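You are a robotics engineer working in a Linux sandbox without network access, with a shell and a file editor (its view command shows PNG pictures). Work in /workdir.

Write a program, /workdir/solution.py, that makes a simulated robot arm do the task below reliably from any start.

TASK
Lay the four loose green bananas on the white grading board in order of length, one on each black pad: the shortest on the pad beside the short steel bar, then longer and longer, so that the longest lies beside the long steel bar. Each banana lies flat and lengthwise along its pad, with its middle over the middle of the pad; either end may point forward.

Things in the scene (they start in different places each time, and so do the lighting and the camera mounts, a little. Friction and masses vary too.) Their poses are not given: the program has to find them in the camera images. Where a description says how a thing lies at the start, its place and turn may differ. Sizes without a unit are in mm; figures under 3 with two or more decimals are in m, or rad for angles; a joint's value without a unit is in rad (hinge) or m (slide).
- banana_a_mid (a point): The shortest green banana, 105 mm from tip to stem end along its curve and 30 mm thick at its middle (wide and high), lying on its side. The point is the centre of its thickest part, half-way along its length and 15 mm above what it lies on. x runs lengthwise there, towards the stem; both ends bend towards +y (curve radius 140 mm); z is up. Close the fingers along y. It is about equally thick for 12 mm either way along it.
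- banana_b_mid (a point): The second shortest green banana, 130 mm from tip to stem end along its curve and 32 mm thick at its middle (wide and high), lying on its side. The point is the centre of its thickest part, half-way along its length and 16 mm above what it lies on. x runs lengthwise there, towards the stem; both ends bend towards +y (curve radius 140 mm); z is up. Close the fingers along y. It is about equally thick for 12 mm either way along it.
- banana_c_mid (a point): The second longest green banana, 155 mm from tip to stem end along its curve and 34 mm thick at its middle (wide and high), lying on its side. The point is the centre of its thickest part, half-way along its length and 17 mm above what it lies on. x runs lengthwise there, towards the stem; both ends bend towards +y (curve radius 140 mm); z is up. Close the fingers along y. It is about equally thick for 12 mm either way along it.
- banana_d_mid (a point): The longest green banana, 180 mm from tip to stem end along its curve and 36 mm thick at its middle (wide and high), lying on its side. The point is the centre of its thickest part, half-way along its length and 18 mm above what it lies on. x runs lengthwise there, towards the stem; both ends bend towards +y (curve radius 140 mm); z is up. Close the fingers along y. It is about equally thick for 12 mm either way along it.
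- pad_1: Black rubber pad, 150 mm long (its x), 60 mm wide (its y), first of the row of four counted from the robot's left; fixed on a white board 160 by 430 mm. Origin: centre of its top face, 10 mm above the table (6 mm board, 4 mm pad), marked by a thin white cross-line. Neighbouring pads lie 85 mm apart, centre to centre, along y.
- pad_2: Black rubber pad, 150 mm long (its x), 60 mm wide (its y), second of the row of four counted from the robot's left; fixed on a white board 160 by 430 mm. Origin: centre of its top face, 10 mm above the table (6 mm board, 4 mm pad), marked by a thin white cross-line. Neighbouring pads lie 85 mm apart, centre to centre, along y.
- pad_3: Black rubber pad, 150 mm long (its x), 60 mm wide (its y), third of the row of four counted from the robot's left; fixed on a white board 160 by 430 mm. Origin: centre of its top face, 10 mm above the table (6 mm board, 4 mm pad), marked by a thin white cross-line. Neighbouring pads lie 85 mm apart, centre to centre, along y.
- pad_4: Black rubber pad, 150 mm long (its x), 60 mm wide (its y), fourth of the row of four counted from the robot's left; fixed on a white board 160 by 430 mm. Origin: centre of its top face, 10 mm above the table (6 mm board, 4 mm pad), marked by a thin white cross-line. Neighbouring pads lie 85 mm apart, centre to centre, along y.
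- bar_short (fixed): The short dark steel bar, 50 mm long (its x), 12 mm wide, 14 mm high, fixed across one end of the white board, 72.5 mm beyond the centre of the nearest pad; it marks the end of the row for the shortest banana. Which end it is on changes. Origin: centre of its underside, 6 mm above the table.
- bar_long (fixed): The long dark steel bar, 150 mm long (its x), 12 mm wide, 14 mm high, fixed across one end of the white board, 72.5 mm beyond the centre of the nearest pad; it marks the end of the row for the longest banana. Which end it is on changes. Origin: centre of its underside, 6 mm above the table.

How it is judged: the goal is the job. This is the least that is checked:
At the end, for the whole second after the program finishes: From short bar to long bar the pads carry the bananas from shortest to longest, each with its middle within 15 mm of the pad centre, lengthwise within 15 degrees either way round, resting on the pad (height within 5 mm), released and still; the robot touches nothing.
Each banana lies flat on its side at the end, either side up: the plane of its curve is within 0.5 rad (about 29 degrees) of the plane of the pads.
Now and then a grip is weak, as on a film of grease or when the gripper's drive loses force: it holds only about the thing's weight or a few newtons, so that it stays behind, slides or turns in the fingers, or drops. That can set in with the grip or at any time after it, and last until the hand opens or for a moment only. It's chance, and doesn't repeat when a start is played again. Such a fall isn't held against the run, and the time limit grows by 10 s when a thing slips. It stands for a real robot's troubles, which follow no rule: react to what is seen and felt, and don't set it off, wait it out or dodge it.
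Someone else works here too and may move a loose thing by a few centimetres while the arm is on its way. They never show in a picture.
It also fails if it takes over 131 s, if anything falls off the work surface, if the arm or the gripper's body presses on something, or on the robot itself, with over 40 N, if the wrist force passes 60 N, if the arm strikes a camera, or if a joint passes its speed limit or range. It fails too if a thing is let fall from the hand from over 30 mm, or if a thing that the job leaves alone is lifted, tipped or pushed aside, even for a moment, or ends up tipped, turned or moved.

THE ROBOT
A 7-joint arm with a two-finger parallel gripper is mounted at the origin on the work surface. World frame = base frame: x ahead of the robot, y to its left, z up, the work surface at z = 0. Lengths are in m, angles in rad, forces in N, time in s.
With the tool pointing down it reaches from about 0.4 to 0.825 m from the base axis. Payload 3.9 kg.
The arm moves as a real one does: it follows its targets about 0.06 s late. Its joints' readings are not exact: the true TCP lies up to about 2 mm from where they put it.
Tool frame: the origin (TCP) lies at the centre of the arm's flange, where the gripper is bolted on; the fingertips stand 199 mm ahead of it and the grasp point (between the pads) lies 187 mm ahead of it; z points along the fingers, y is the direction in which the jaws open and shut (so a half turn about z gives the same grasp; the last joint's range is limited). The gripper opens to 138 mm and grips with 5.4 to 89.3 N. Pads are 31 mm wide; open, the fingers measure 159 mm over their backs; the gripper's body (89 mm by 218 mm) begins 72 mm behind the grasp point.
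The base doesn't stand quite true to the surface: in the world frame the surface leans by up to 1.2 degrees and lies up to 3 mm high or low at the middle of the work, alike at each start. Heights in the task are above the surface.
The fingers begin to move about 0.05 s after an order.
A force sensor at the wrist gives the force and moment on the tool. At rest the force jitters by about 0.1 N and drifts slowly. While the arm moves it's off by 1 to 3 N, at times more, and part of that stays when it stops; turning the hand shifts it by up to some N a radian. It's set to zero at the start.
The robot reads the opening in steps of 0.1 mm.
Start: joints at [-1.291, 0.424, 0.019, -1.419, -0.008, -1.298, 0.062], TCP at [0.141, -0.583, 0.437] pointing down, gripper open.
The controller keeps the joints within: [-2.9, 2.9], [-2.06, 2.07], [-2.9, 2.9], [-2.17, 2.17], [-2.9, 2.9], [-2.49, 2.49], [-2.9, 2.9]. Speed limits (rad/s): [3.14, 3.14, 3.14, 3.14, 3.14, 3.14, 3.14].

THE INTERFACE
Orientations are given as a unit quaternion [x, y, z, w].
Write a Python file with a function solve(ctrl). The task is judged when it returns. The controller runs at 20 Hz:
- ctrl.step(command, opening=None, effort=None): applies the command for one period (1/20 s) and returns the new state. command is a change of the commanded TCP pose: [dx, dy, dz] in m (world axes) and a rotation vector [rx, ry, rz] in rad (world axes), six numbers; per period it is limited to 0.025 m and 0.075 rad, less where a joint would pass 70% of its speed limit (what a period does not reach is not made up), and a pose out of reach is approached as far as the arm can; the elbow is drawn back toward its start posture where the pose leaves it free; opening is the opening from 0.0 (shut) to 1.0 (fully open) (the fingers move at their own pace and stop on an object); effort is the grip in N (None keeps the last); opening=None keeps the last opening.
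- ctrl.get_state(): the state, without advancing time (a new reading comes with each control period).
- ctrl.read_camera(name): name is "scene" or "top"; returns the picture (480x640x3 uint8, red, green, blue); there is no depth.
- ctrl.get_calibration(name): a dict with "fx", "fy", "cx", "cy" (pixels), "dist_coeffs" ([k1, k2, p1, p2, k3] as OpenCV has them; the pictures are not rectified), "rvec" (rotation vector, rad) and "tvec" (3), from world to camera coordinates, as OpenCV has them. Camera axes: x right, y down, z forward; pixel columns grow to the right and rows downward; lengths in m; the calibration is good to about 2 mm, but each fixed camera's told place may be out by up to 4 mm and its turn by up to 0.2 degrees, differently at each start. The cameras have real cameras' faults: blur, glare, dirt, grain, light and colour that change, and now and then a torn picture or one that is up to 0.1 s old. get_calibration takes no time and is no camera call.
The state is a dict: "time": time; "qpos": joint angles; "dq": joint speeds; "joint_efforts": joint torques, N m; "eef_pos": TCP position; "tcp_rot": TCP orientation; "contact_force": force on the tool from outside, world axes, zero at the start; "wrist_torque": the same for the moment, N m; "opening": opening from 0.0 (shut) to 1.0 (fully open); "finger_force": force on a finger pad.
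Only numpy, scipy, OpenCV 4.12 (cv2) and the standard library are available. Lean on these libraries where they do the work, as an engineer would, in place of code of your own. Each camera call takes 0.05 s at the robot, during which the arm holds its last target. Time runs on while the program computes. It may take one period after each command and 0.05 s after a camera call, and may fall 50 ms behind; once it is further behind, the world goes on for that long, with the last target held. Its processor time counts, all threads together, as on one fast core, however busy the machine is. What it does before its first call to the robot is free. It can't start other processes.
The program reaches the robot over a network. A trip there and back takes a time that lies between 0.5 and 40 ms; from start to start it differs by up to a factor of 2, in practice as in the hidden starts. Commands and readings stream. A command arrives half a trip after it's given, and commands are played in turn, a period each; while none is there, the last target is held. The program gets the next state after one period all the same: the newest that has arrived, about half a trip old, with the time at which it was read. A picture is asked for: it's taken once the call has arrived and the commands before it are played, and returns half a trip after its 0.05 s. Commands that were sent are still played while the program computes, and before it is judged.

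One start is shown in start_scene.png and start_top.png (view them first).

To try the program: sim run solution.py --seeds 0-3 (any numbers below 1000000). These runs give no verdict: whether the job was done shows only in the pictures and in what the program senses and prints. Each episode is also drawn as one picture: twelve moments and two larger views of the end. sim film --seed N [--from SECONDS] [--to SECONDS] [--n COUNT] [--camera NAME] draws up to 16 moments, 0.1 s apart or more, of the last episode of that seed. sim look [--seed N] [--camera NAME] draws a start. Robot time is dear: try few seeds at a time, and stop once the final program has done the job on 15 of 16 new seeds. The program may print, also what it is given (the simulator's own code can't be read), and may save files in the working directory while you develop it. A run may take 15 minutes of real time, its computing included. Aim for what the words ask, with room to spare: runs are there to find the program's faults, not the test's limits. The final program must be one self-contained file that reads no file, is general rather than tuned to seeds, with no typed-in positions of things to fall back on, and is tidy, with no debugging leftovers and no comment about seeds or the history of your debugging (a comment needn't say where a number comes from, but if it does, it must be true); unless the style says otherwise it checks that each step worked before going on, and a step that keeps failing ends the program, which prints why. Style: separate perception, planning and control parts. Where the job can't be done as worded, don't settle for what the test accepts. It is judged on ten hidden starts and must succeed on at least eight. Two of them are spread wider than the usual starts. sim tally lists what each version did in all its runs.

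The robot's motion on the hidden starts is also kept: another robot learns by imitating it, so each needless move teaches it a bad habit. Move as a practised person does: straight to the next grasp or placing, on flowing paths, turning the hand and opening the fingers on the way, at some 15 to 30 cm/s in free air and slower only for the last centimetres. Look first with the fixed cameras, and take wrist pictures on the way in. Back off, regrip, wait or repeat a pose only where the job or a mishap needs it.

View /workdir/start_scene.png

View /workdir/start_top.png

```bash
cd /workdir; ls -la; sim --help; sim run --help; sim look --help; sim film --help; nproc; python3 -V
```

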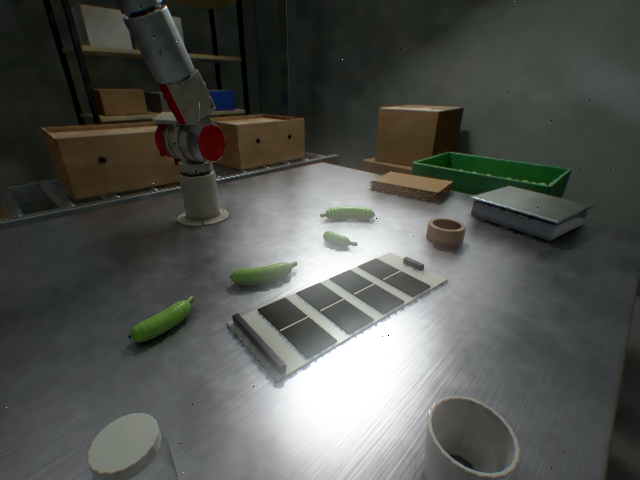

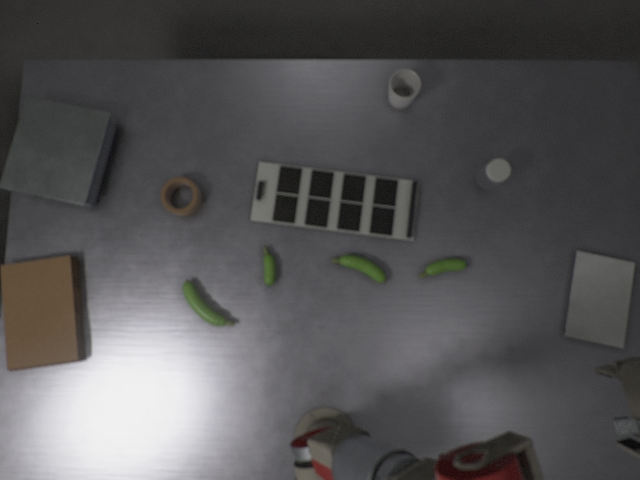

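```text
total 648
drwxr-xr-x  3 agent agent   4096 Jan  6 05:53 .
drwxr-xr-x 23 root  root    4096 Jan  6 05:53 ..
drwxr-xr-x  2 agent agent   4096 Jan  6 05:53 pics
-rw-r--r--  1 agent agent 303617 Jan  1  1970 start_scene.png
-rw-r--r--  1 agent agent 343929 Jan  1  1970 start_top.png
usage: sim [-h] {run,look,film,tally} ...

positional arguments:
  {run,look,film,tally}

options:
  -h, --help            show this help message and exit
usage: sim run [-h] [--seeds SEEDS] [--film] program

positional arguments:
  program

options:
  -h, --help     show this help message and exit
  --seeds SEEDS
  --film
usage: sim look [-h] [--seed SEED] [--camera CAMERA]

options:
  -h, --help       show this help message and exit
  --seed SEED
  --camera CAMERA
usage: sim film [-h] [--seed SEED] [--from START] [--to STOP] [--n N]
                [--camera CAMERA]

options:
  -h, --help       show this help message and exit
  --seed SEED
  --from START
  --to STOP
  --n N
  --camera CAMERA
4
Python 3.13.15
```

```bash
cd /workdir; mkdir -p data; cat > probe.py <<'E'
import numpy as np, cv2, pickle, time, os
def solve(ctrl):
    s=ctrl.get_state(); print(s)
    d={'s':s}
    for n in('top','scene'):
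        d[n]=[ctrl.read_camera(n) for _ in range(3)]; d[n+'_cal']=ctrl.get_calibration(n); print(d[n+'_cal'])
    print(ctrl.get_state()['time'])
    k=len(os.listdir('/workdir/data'))
    pickle.dump(d,open('/workdir/data/p%02d.pkl'%k,'wb'))
E
time sim run probe.py --seeds 0-1; ls data pics; sim look --seed 2; sim tally
```

```text
seed 0: ran (1.62 s)
  peaks (forces smoothed over 0.04 s; joint_speed as a share of its limit): {'wrist_N': 0.23, 'joint_speed': 0.0}
  printed:
    {'time': 0.0, 'qpos': array([-1.29635032,  0.42439591,  0.02588289, -1.42790423, -0.00358212,
           -1.29751727,  0.05763643]), 'dq': array([ 0.0025912 , -0.00212244,  0.00160774, -0.00054558,  0.00483561,
            0.00402075, -0.00053843]), 'joint_efforts': array([ 1.25292056e-01, -4.20936034e+01, -6.25505599e-01,  1.20513413e+01,
           -7.81753082e-01, -2.11751991e-01,  1.84942378e-02]), 'eef_pos': array([ 0.14146209, -0.58126564,  0.43347245]), 'tcp_rot': array([ 0.78709795, -0.61680421, -0.00126422, -0.00527067]), 'contact_force': array([0., 0., 0.]), 'wrist_torque': array([-0.00264676, -0.00171202, -0.00398115]), 'finger_force': 0.0, 'opening': 1.0002762029364733}
    {'fx': 461.06, 'fy': 460.9133333333333, 'cx': 322.09999999999997, 'cy': 239.18666666666664, 'dist_coeffs': array([ 7.630e-03, -4.988e-02, -9.000e-05, -4.700e-04,  3.309e-02]), 'rvec': array([ 2.14902358, -2.16126372,  0.14460375]), 'tvec': array([0.00644798, 0.50025089, 1.12085984])}
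    {'fx': 329.51111111111106, 'fy': 329.51111111111106, 'cx': 319.5, 'cy': 239.5, 'dist_coeffs': array([-0.0091,  0.0116,  0.    ,  0.    ,  0.    ]), 'rvec': array([ 1.96300389,  0.73684301, -0.45469796]), 'tvec': array([-0.37669293, -0.1107777 ,  1.01725218])}
    0.325
seed 1: ran (1.65 s)
  peaks (forces smoothed over 0.04 s; joint_speed as a share of its limit): {'wrist_N': 0.23, 'joint_speed': 0.0}
  printed:
    {'time': 0.0, 'qpos': array([-1.29634907,  0.42439705,  0.02588115, -1.42790547, -0.00358177,
           -1.29751397,  0.05763396]), 'dq': array([ 2.90235371e-03, -1.33222642e-03,  5.66729919e-03,  1.29516970e-03,
            5.10270428e-03,  2.40563764e-03,  7.11702146e-05]), 'joint_efforts': array([ 1.26118553e-01, -4.20874535e+01, -6.22549107e-01,  1.20586621e+01,
           -7.76274809e-01, -2.09389990e-01,  1.83979465e-02]), 'eef_pos': array([ 0.14146217, -0.5812659 ,  0.43347133]), 'tcp_rot': array([ 0.78709858, -0.61680342, -0.00126395, -0.00527027]), 'contact_force': array([0., 0., 0.]), 'wrist_torque': array([ 0.00392863, -0.00898854,  0.00265935]), 'finger_force': 0.0, 'opening': 1.0002762029364733}
    {'fx': 461.06, 'fy': 460.9133333333333, 'cx': 322.09999999999997, 'cy': 239.18666666666664, 'dist_coeffs': array([ 7.630e-03, -4.988e-02, -9.000e-05, -4.700e-04,  3.309e-02]), 'rvec': array([ 2.12718562, -2.17053419,  0.14997322]), 'tvec': array([0.02609796, 0.49823939, 1.14118569])}
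    {'fx': 329.51111111111106, 'fy': 329.51111111111106, 'cx': 319.5, 'cy': 239.5, 'dist_coeffs': array([-0.0091,  0.0116,  0.    ,  0.    ,  0.    ]), 'rvec': array([ 1.91377793,  0.69534917, -0.45039807]), 'tvec': array([-0.38870294, -0.09015851,  1.01307923])}
    0.35
2 run
data:
p00.pkl
p01.pkl

pics:
picture: /workdir/pics/look_1.png
version 1, probe.py: 2 runs, on seeds 0-1; peak wrist force 0 N, highest fall 0 mm, largest shift of a thing to be left alone 0 mm
The program as it stands hasn't run.

real	0m6.653s
user	0m0.021s
sys	0m0.008s
```

```bash
cd /workdir; sed -i 's/print(s)/pass/; s/; print(d.*//' probe.py; sim run probe.py --seeds 2-13 | grep -c ran; cat > mont.py <<'E'
import pickle,glob,cv2,numpy as np
D=[pickle.load(open(f,'rb')) for f in sorted(glob.glob('data/p*.pkl'))]
for n in('top','scene'):
    ims=[d[n][0][:,:,::-1] for d in D[:12]]
    cv2.imwrite(f'm_{n}.png',np.vstack([np.hstack(ims[i:i+3]) for i in range(0,12,3)]))
for d in D:
    for n in('top','scene'):
        c=d[n+'_cal'];R=cv2.Rodrigues(c['rvec'])[0];print(n,(-R.T@c['tvec']).round(3),end=' ')
    print()
E
python3 mont.py
```

View /workdir/m_top.png

View /workdir/m_scene.png

```text
12
top [0.35  0.008 1.177] scene [ 0.914 -0.457  0.381] 
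top [0.335 0.017 1.199] scene [ 0.915 -0.479  0.344] 
top [0.345 0.035 1.202] scene [ 0.933 -0.453  0.368] 
top [0.358 0.018 1.203] scene [ 0.932 -0.469  0.369] 
top [0.336 0.005 1.204] scene [ 0.93  -0.443  0.367] 
top [0.344 0.03  1.191] scene [ 0.919 -0.471  0.367] 
top [0.372 0.003 1.191] scene [ 0.915 -0.465  0.374] 
top [0.332 0.009 1.183] scene [ 0.908 -0.476  0.343] 
top [0.366 0.028 1.193] scene [ 0.945 -0.459  0.342] 
top [0.343 0.016 1.203] scene [ 0.922 -0.451  0.354] 
top [0.342 0.01  1.209] scene [ 0.909 -0.441  0.367] 
top [0.371 0.01  1.209] scene [ 0.917 -0.454  0.365] 
top [0.355 0.024 1.192] scene [ 0.921 -0.453  0.378] 
top [0.368 0.015 1.204] scene [ 0.939 -0.458  0.371]
```

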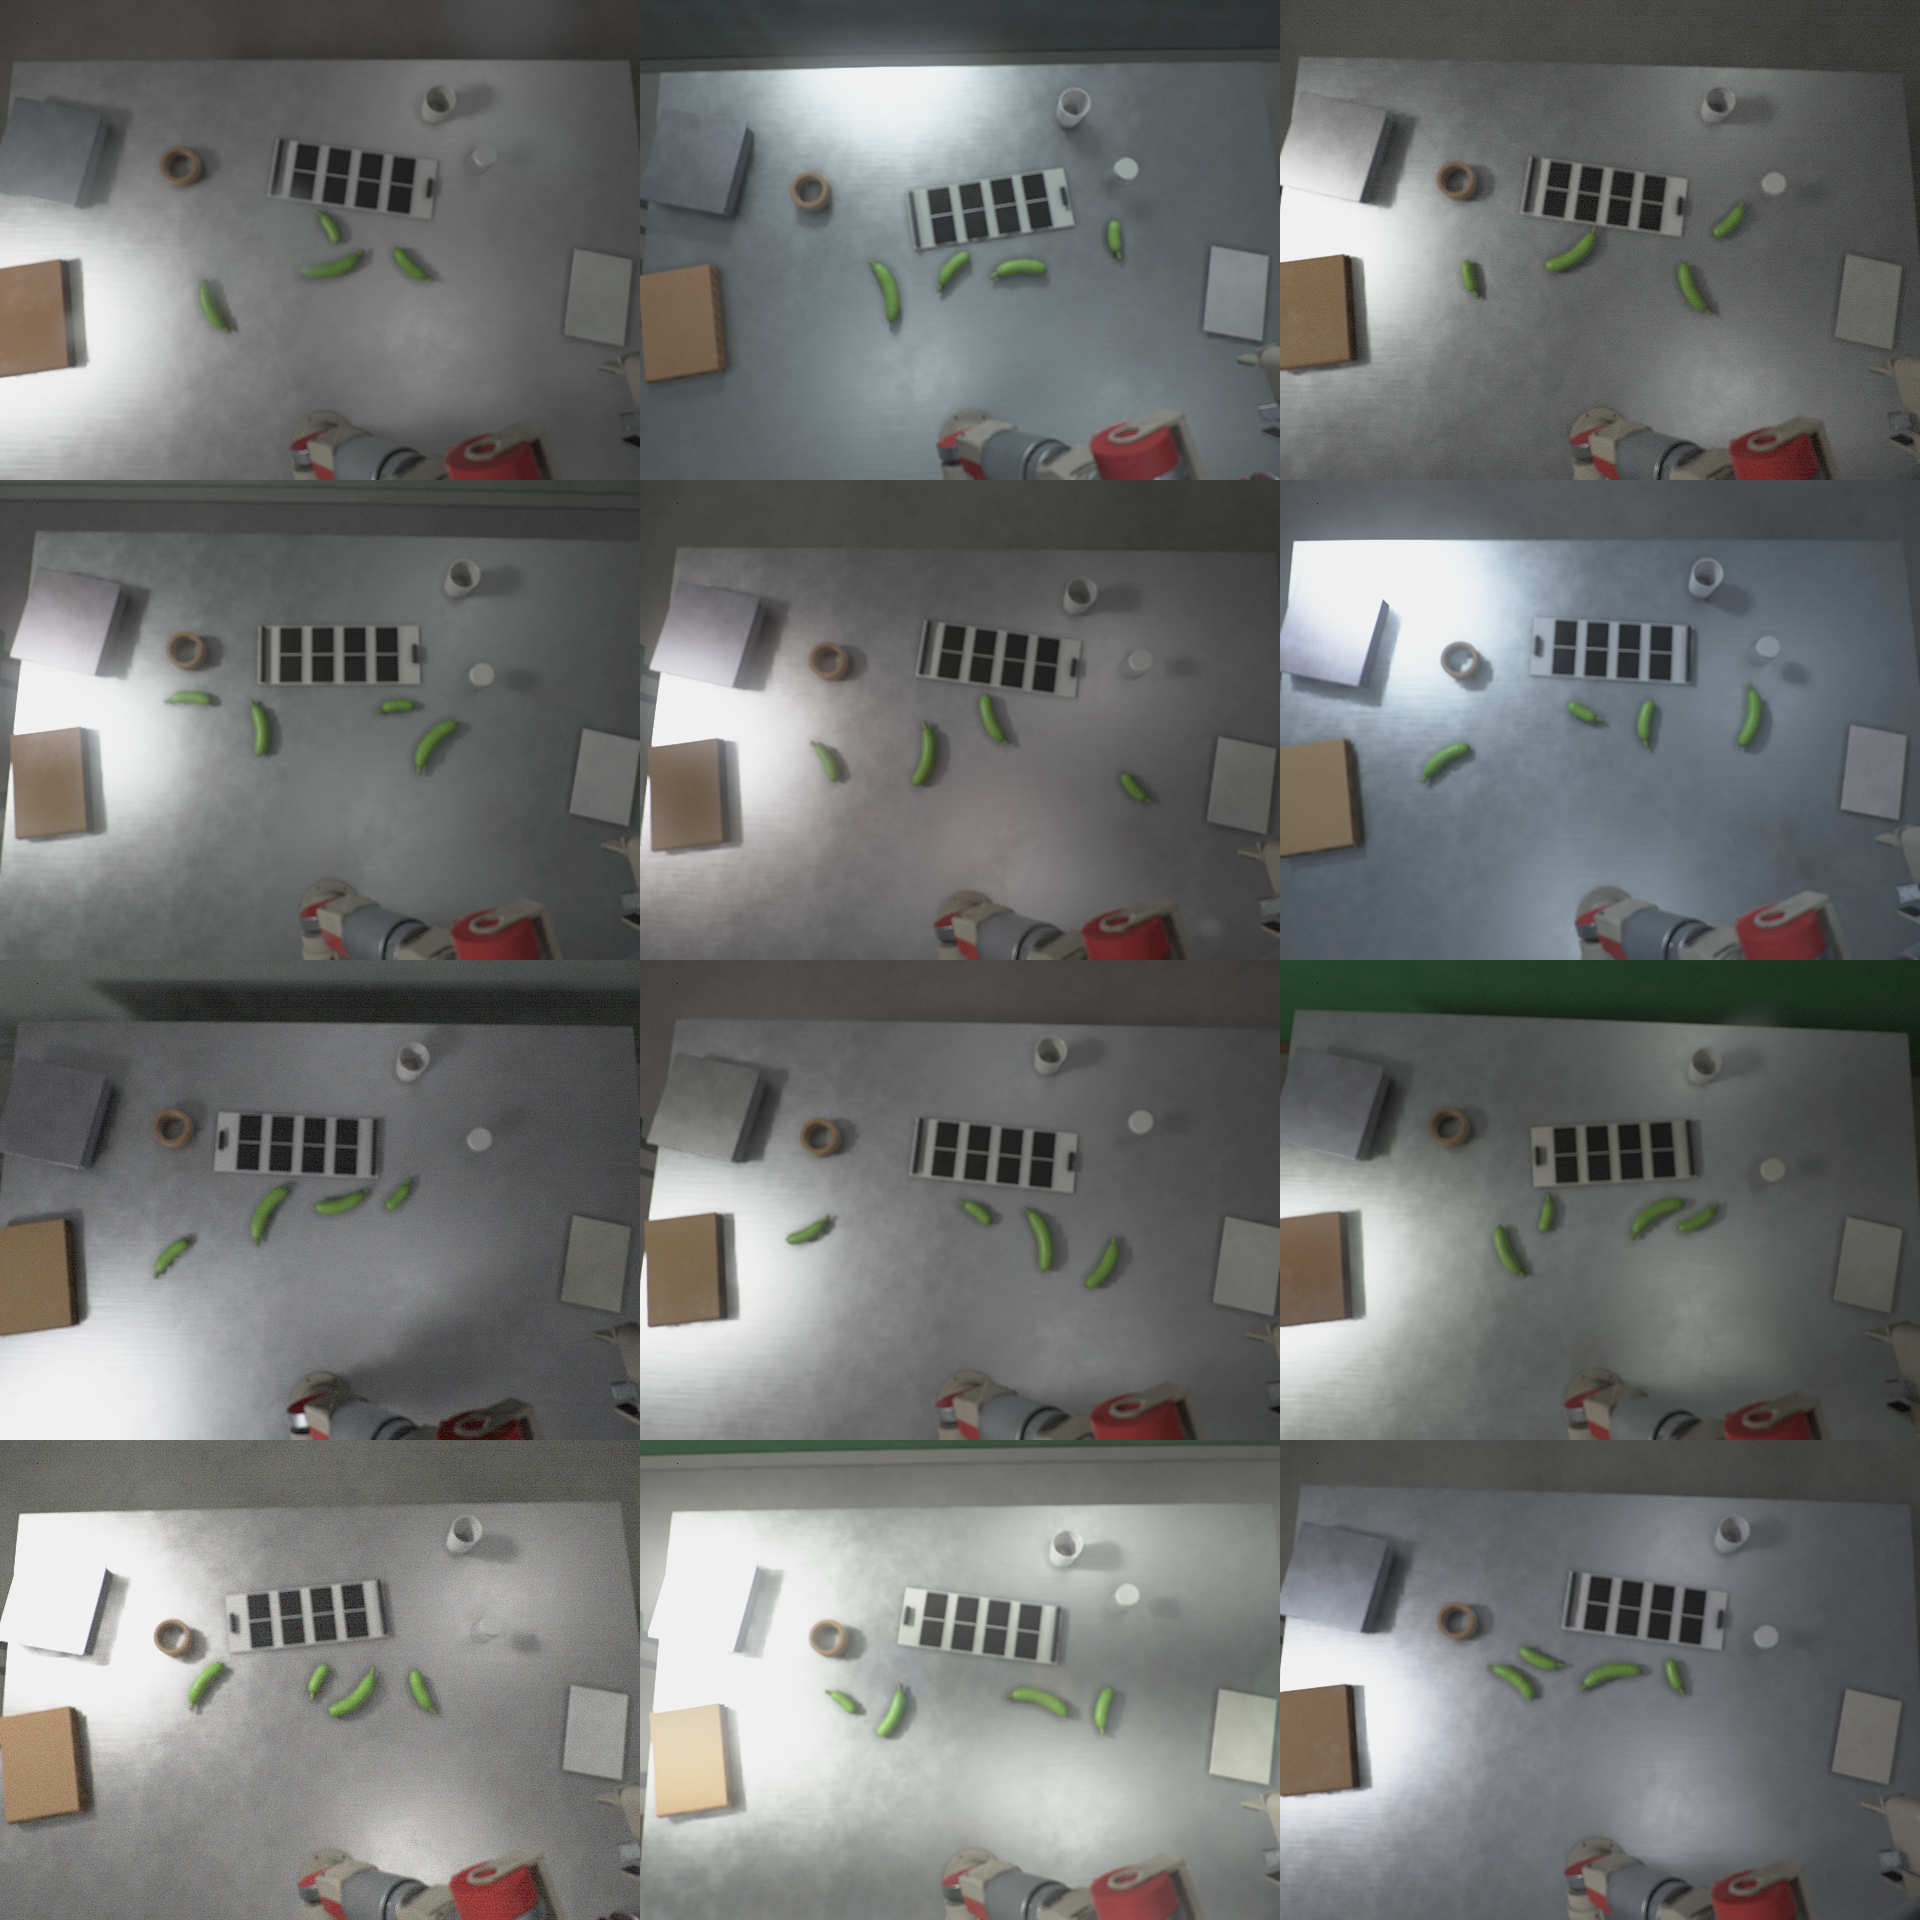

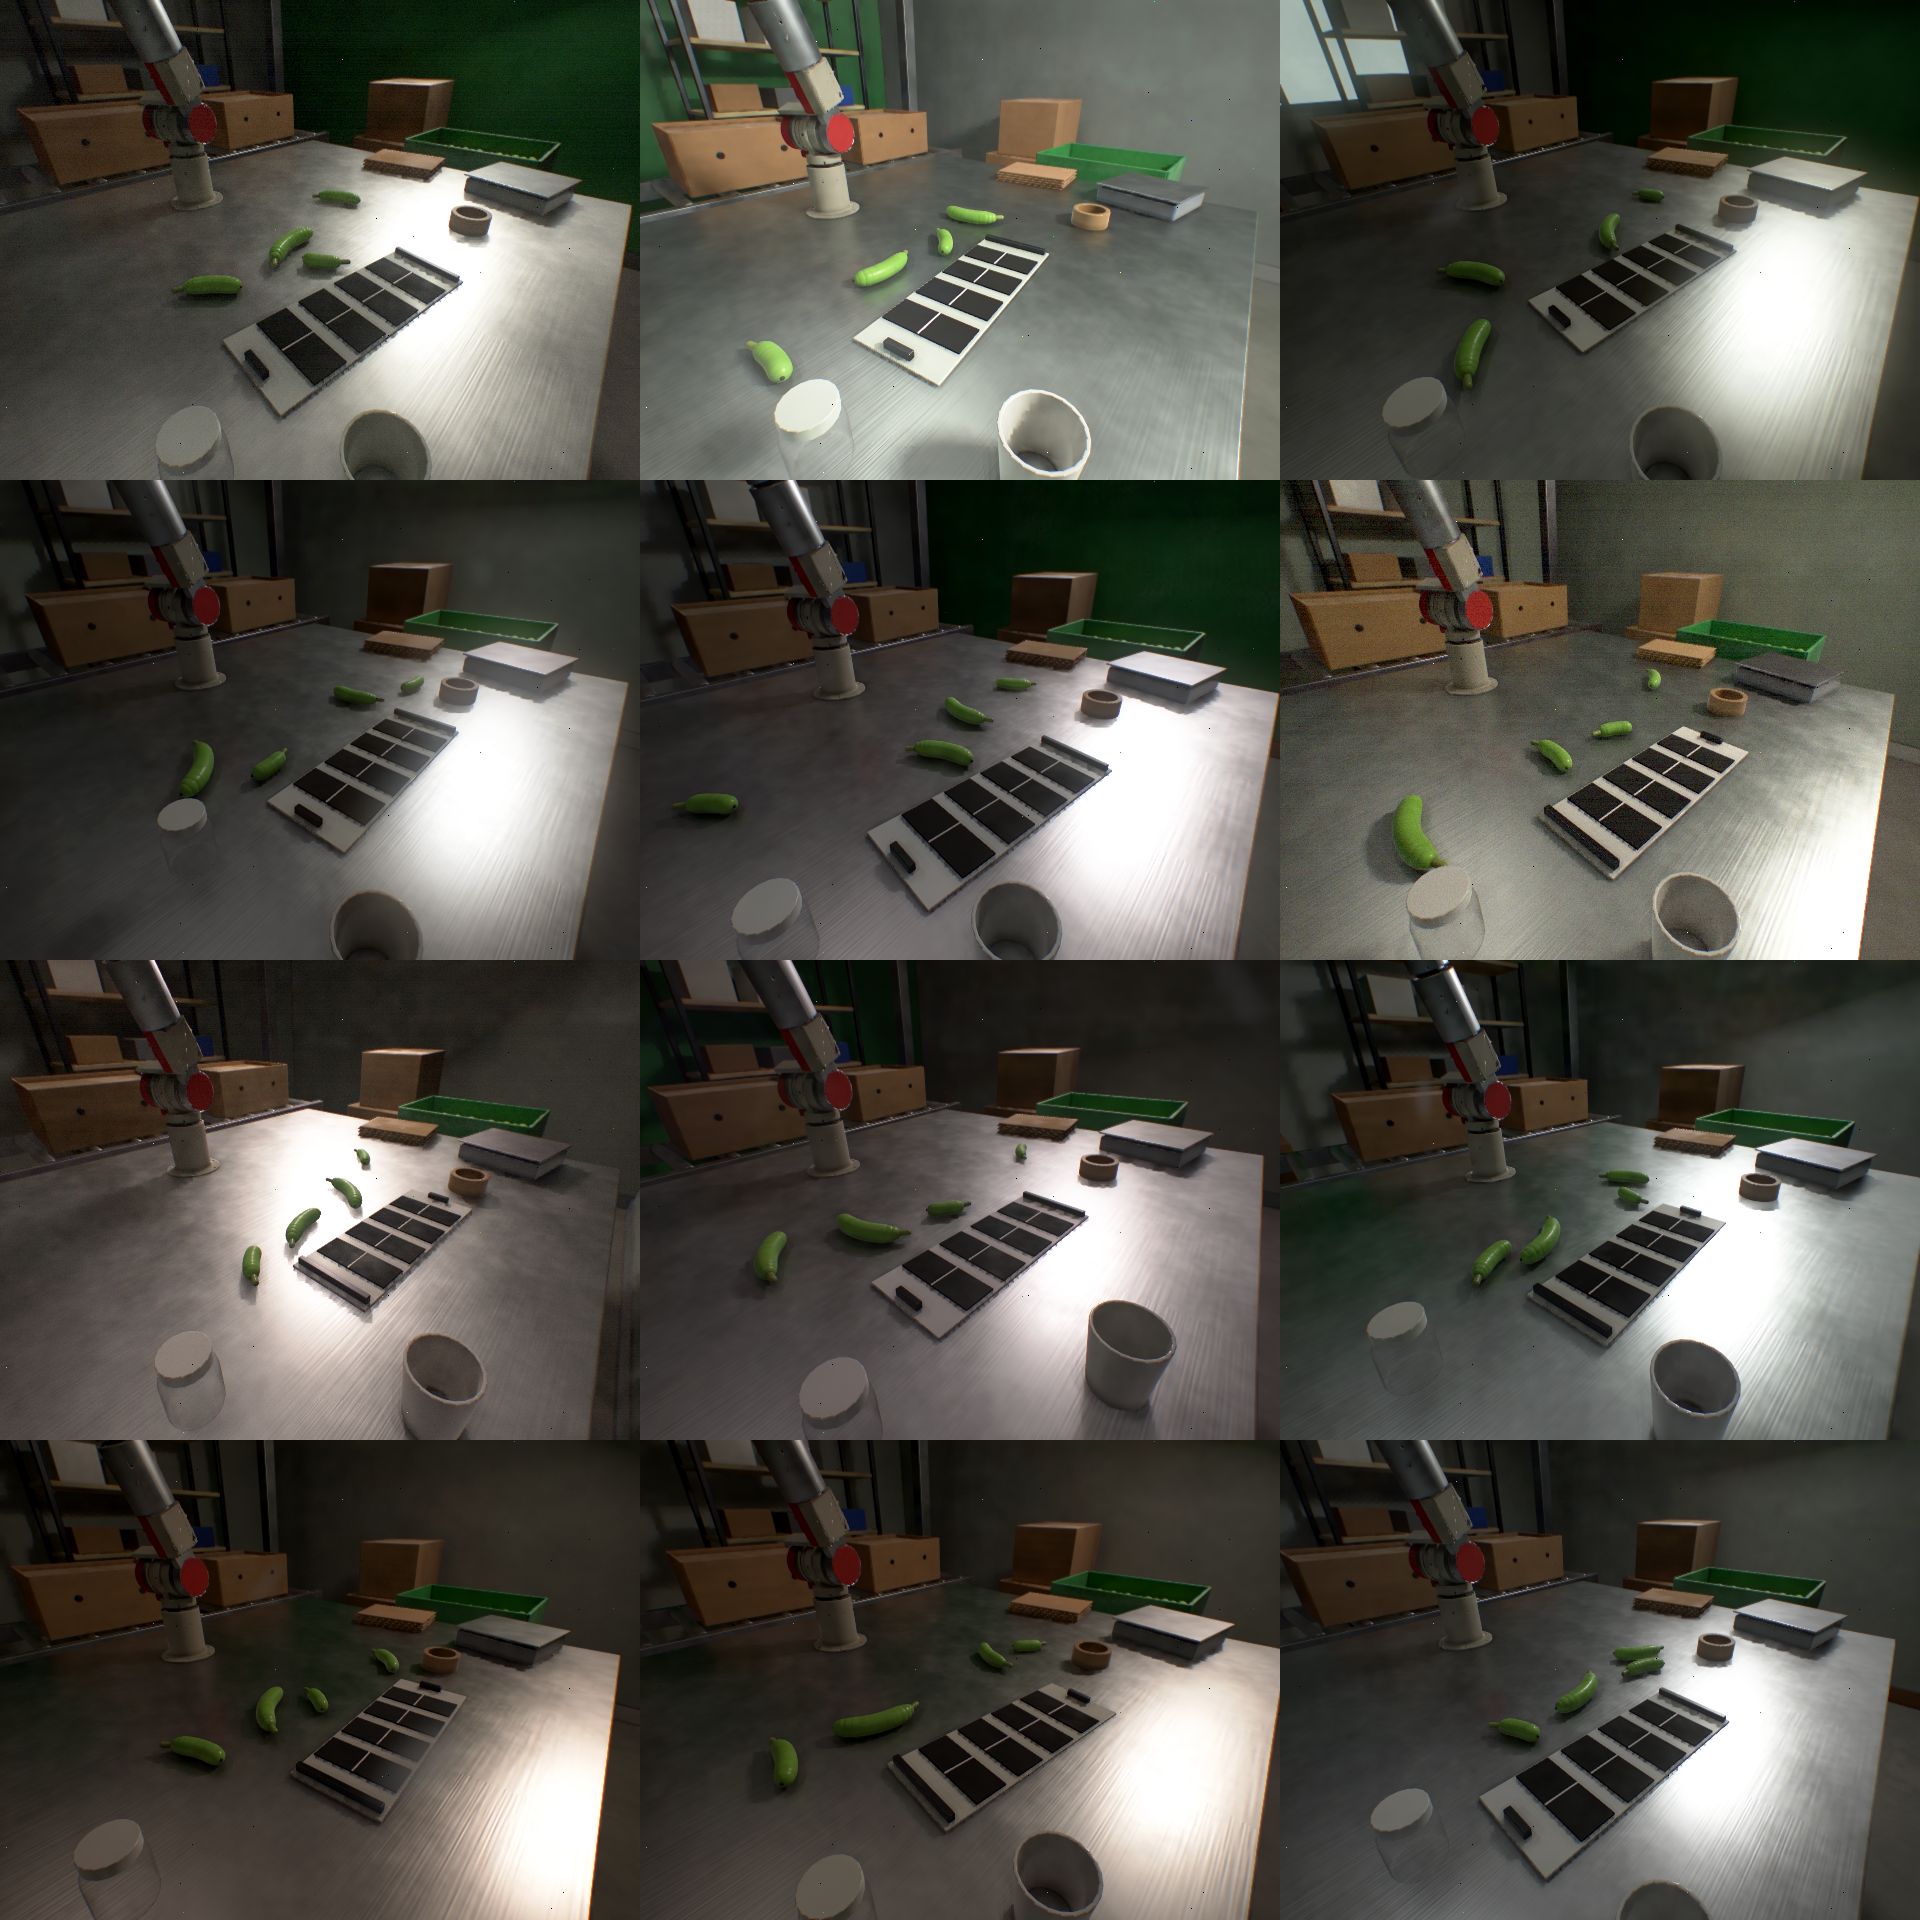

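```bash
cd /workdir; cat > z.py <<'E'
import pickle,glob,cv2,numpy as np
D=[pickle.load(open(f,'rb')) for f in sorted(glob.glob('data/p*.pkl'))]
def rect(im,c,z,res=0.0007):
    xs=np.arange(0.85,0.25,-res);ys=np.arange(0.55,-0.5,-res)
    X,Y=np.meshgrid(xs,ys,indexing='ij');P=np.stack([X,Y,X*0+z],-1).reshape(-1,3)
    K=np.array([[c['fx'],0,c['cx']],[0,c['fy'],c['cy']],[0,0,1]])
    uv=cv2.projectPoints(P,c['rvec'],c['tvec'],K,c['dist_coeffs'])[0].reshape(*X.shape,2).astype('f4')
    return cv2.remap(im,uv,None,cv2.INTER_CUBIC)
cv2.imwrite('a.png',np.vstack([rect(D[k]['top'][0],D[k]['top_cal'],0.016)[:,:,::-1] for k in (1,11)]))
cv2.imwrite('b.png',np.vstack([cv2.resize(D[k]['scene'][0][180:420,60:460,::-1],None,fx=3.6,fy=3.6,interpolation=cv2.INTER_CUBIC) for k in (1,7)]))
E
python3 z.py
```

View /workdir/a.png

View /workdir/b.png

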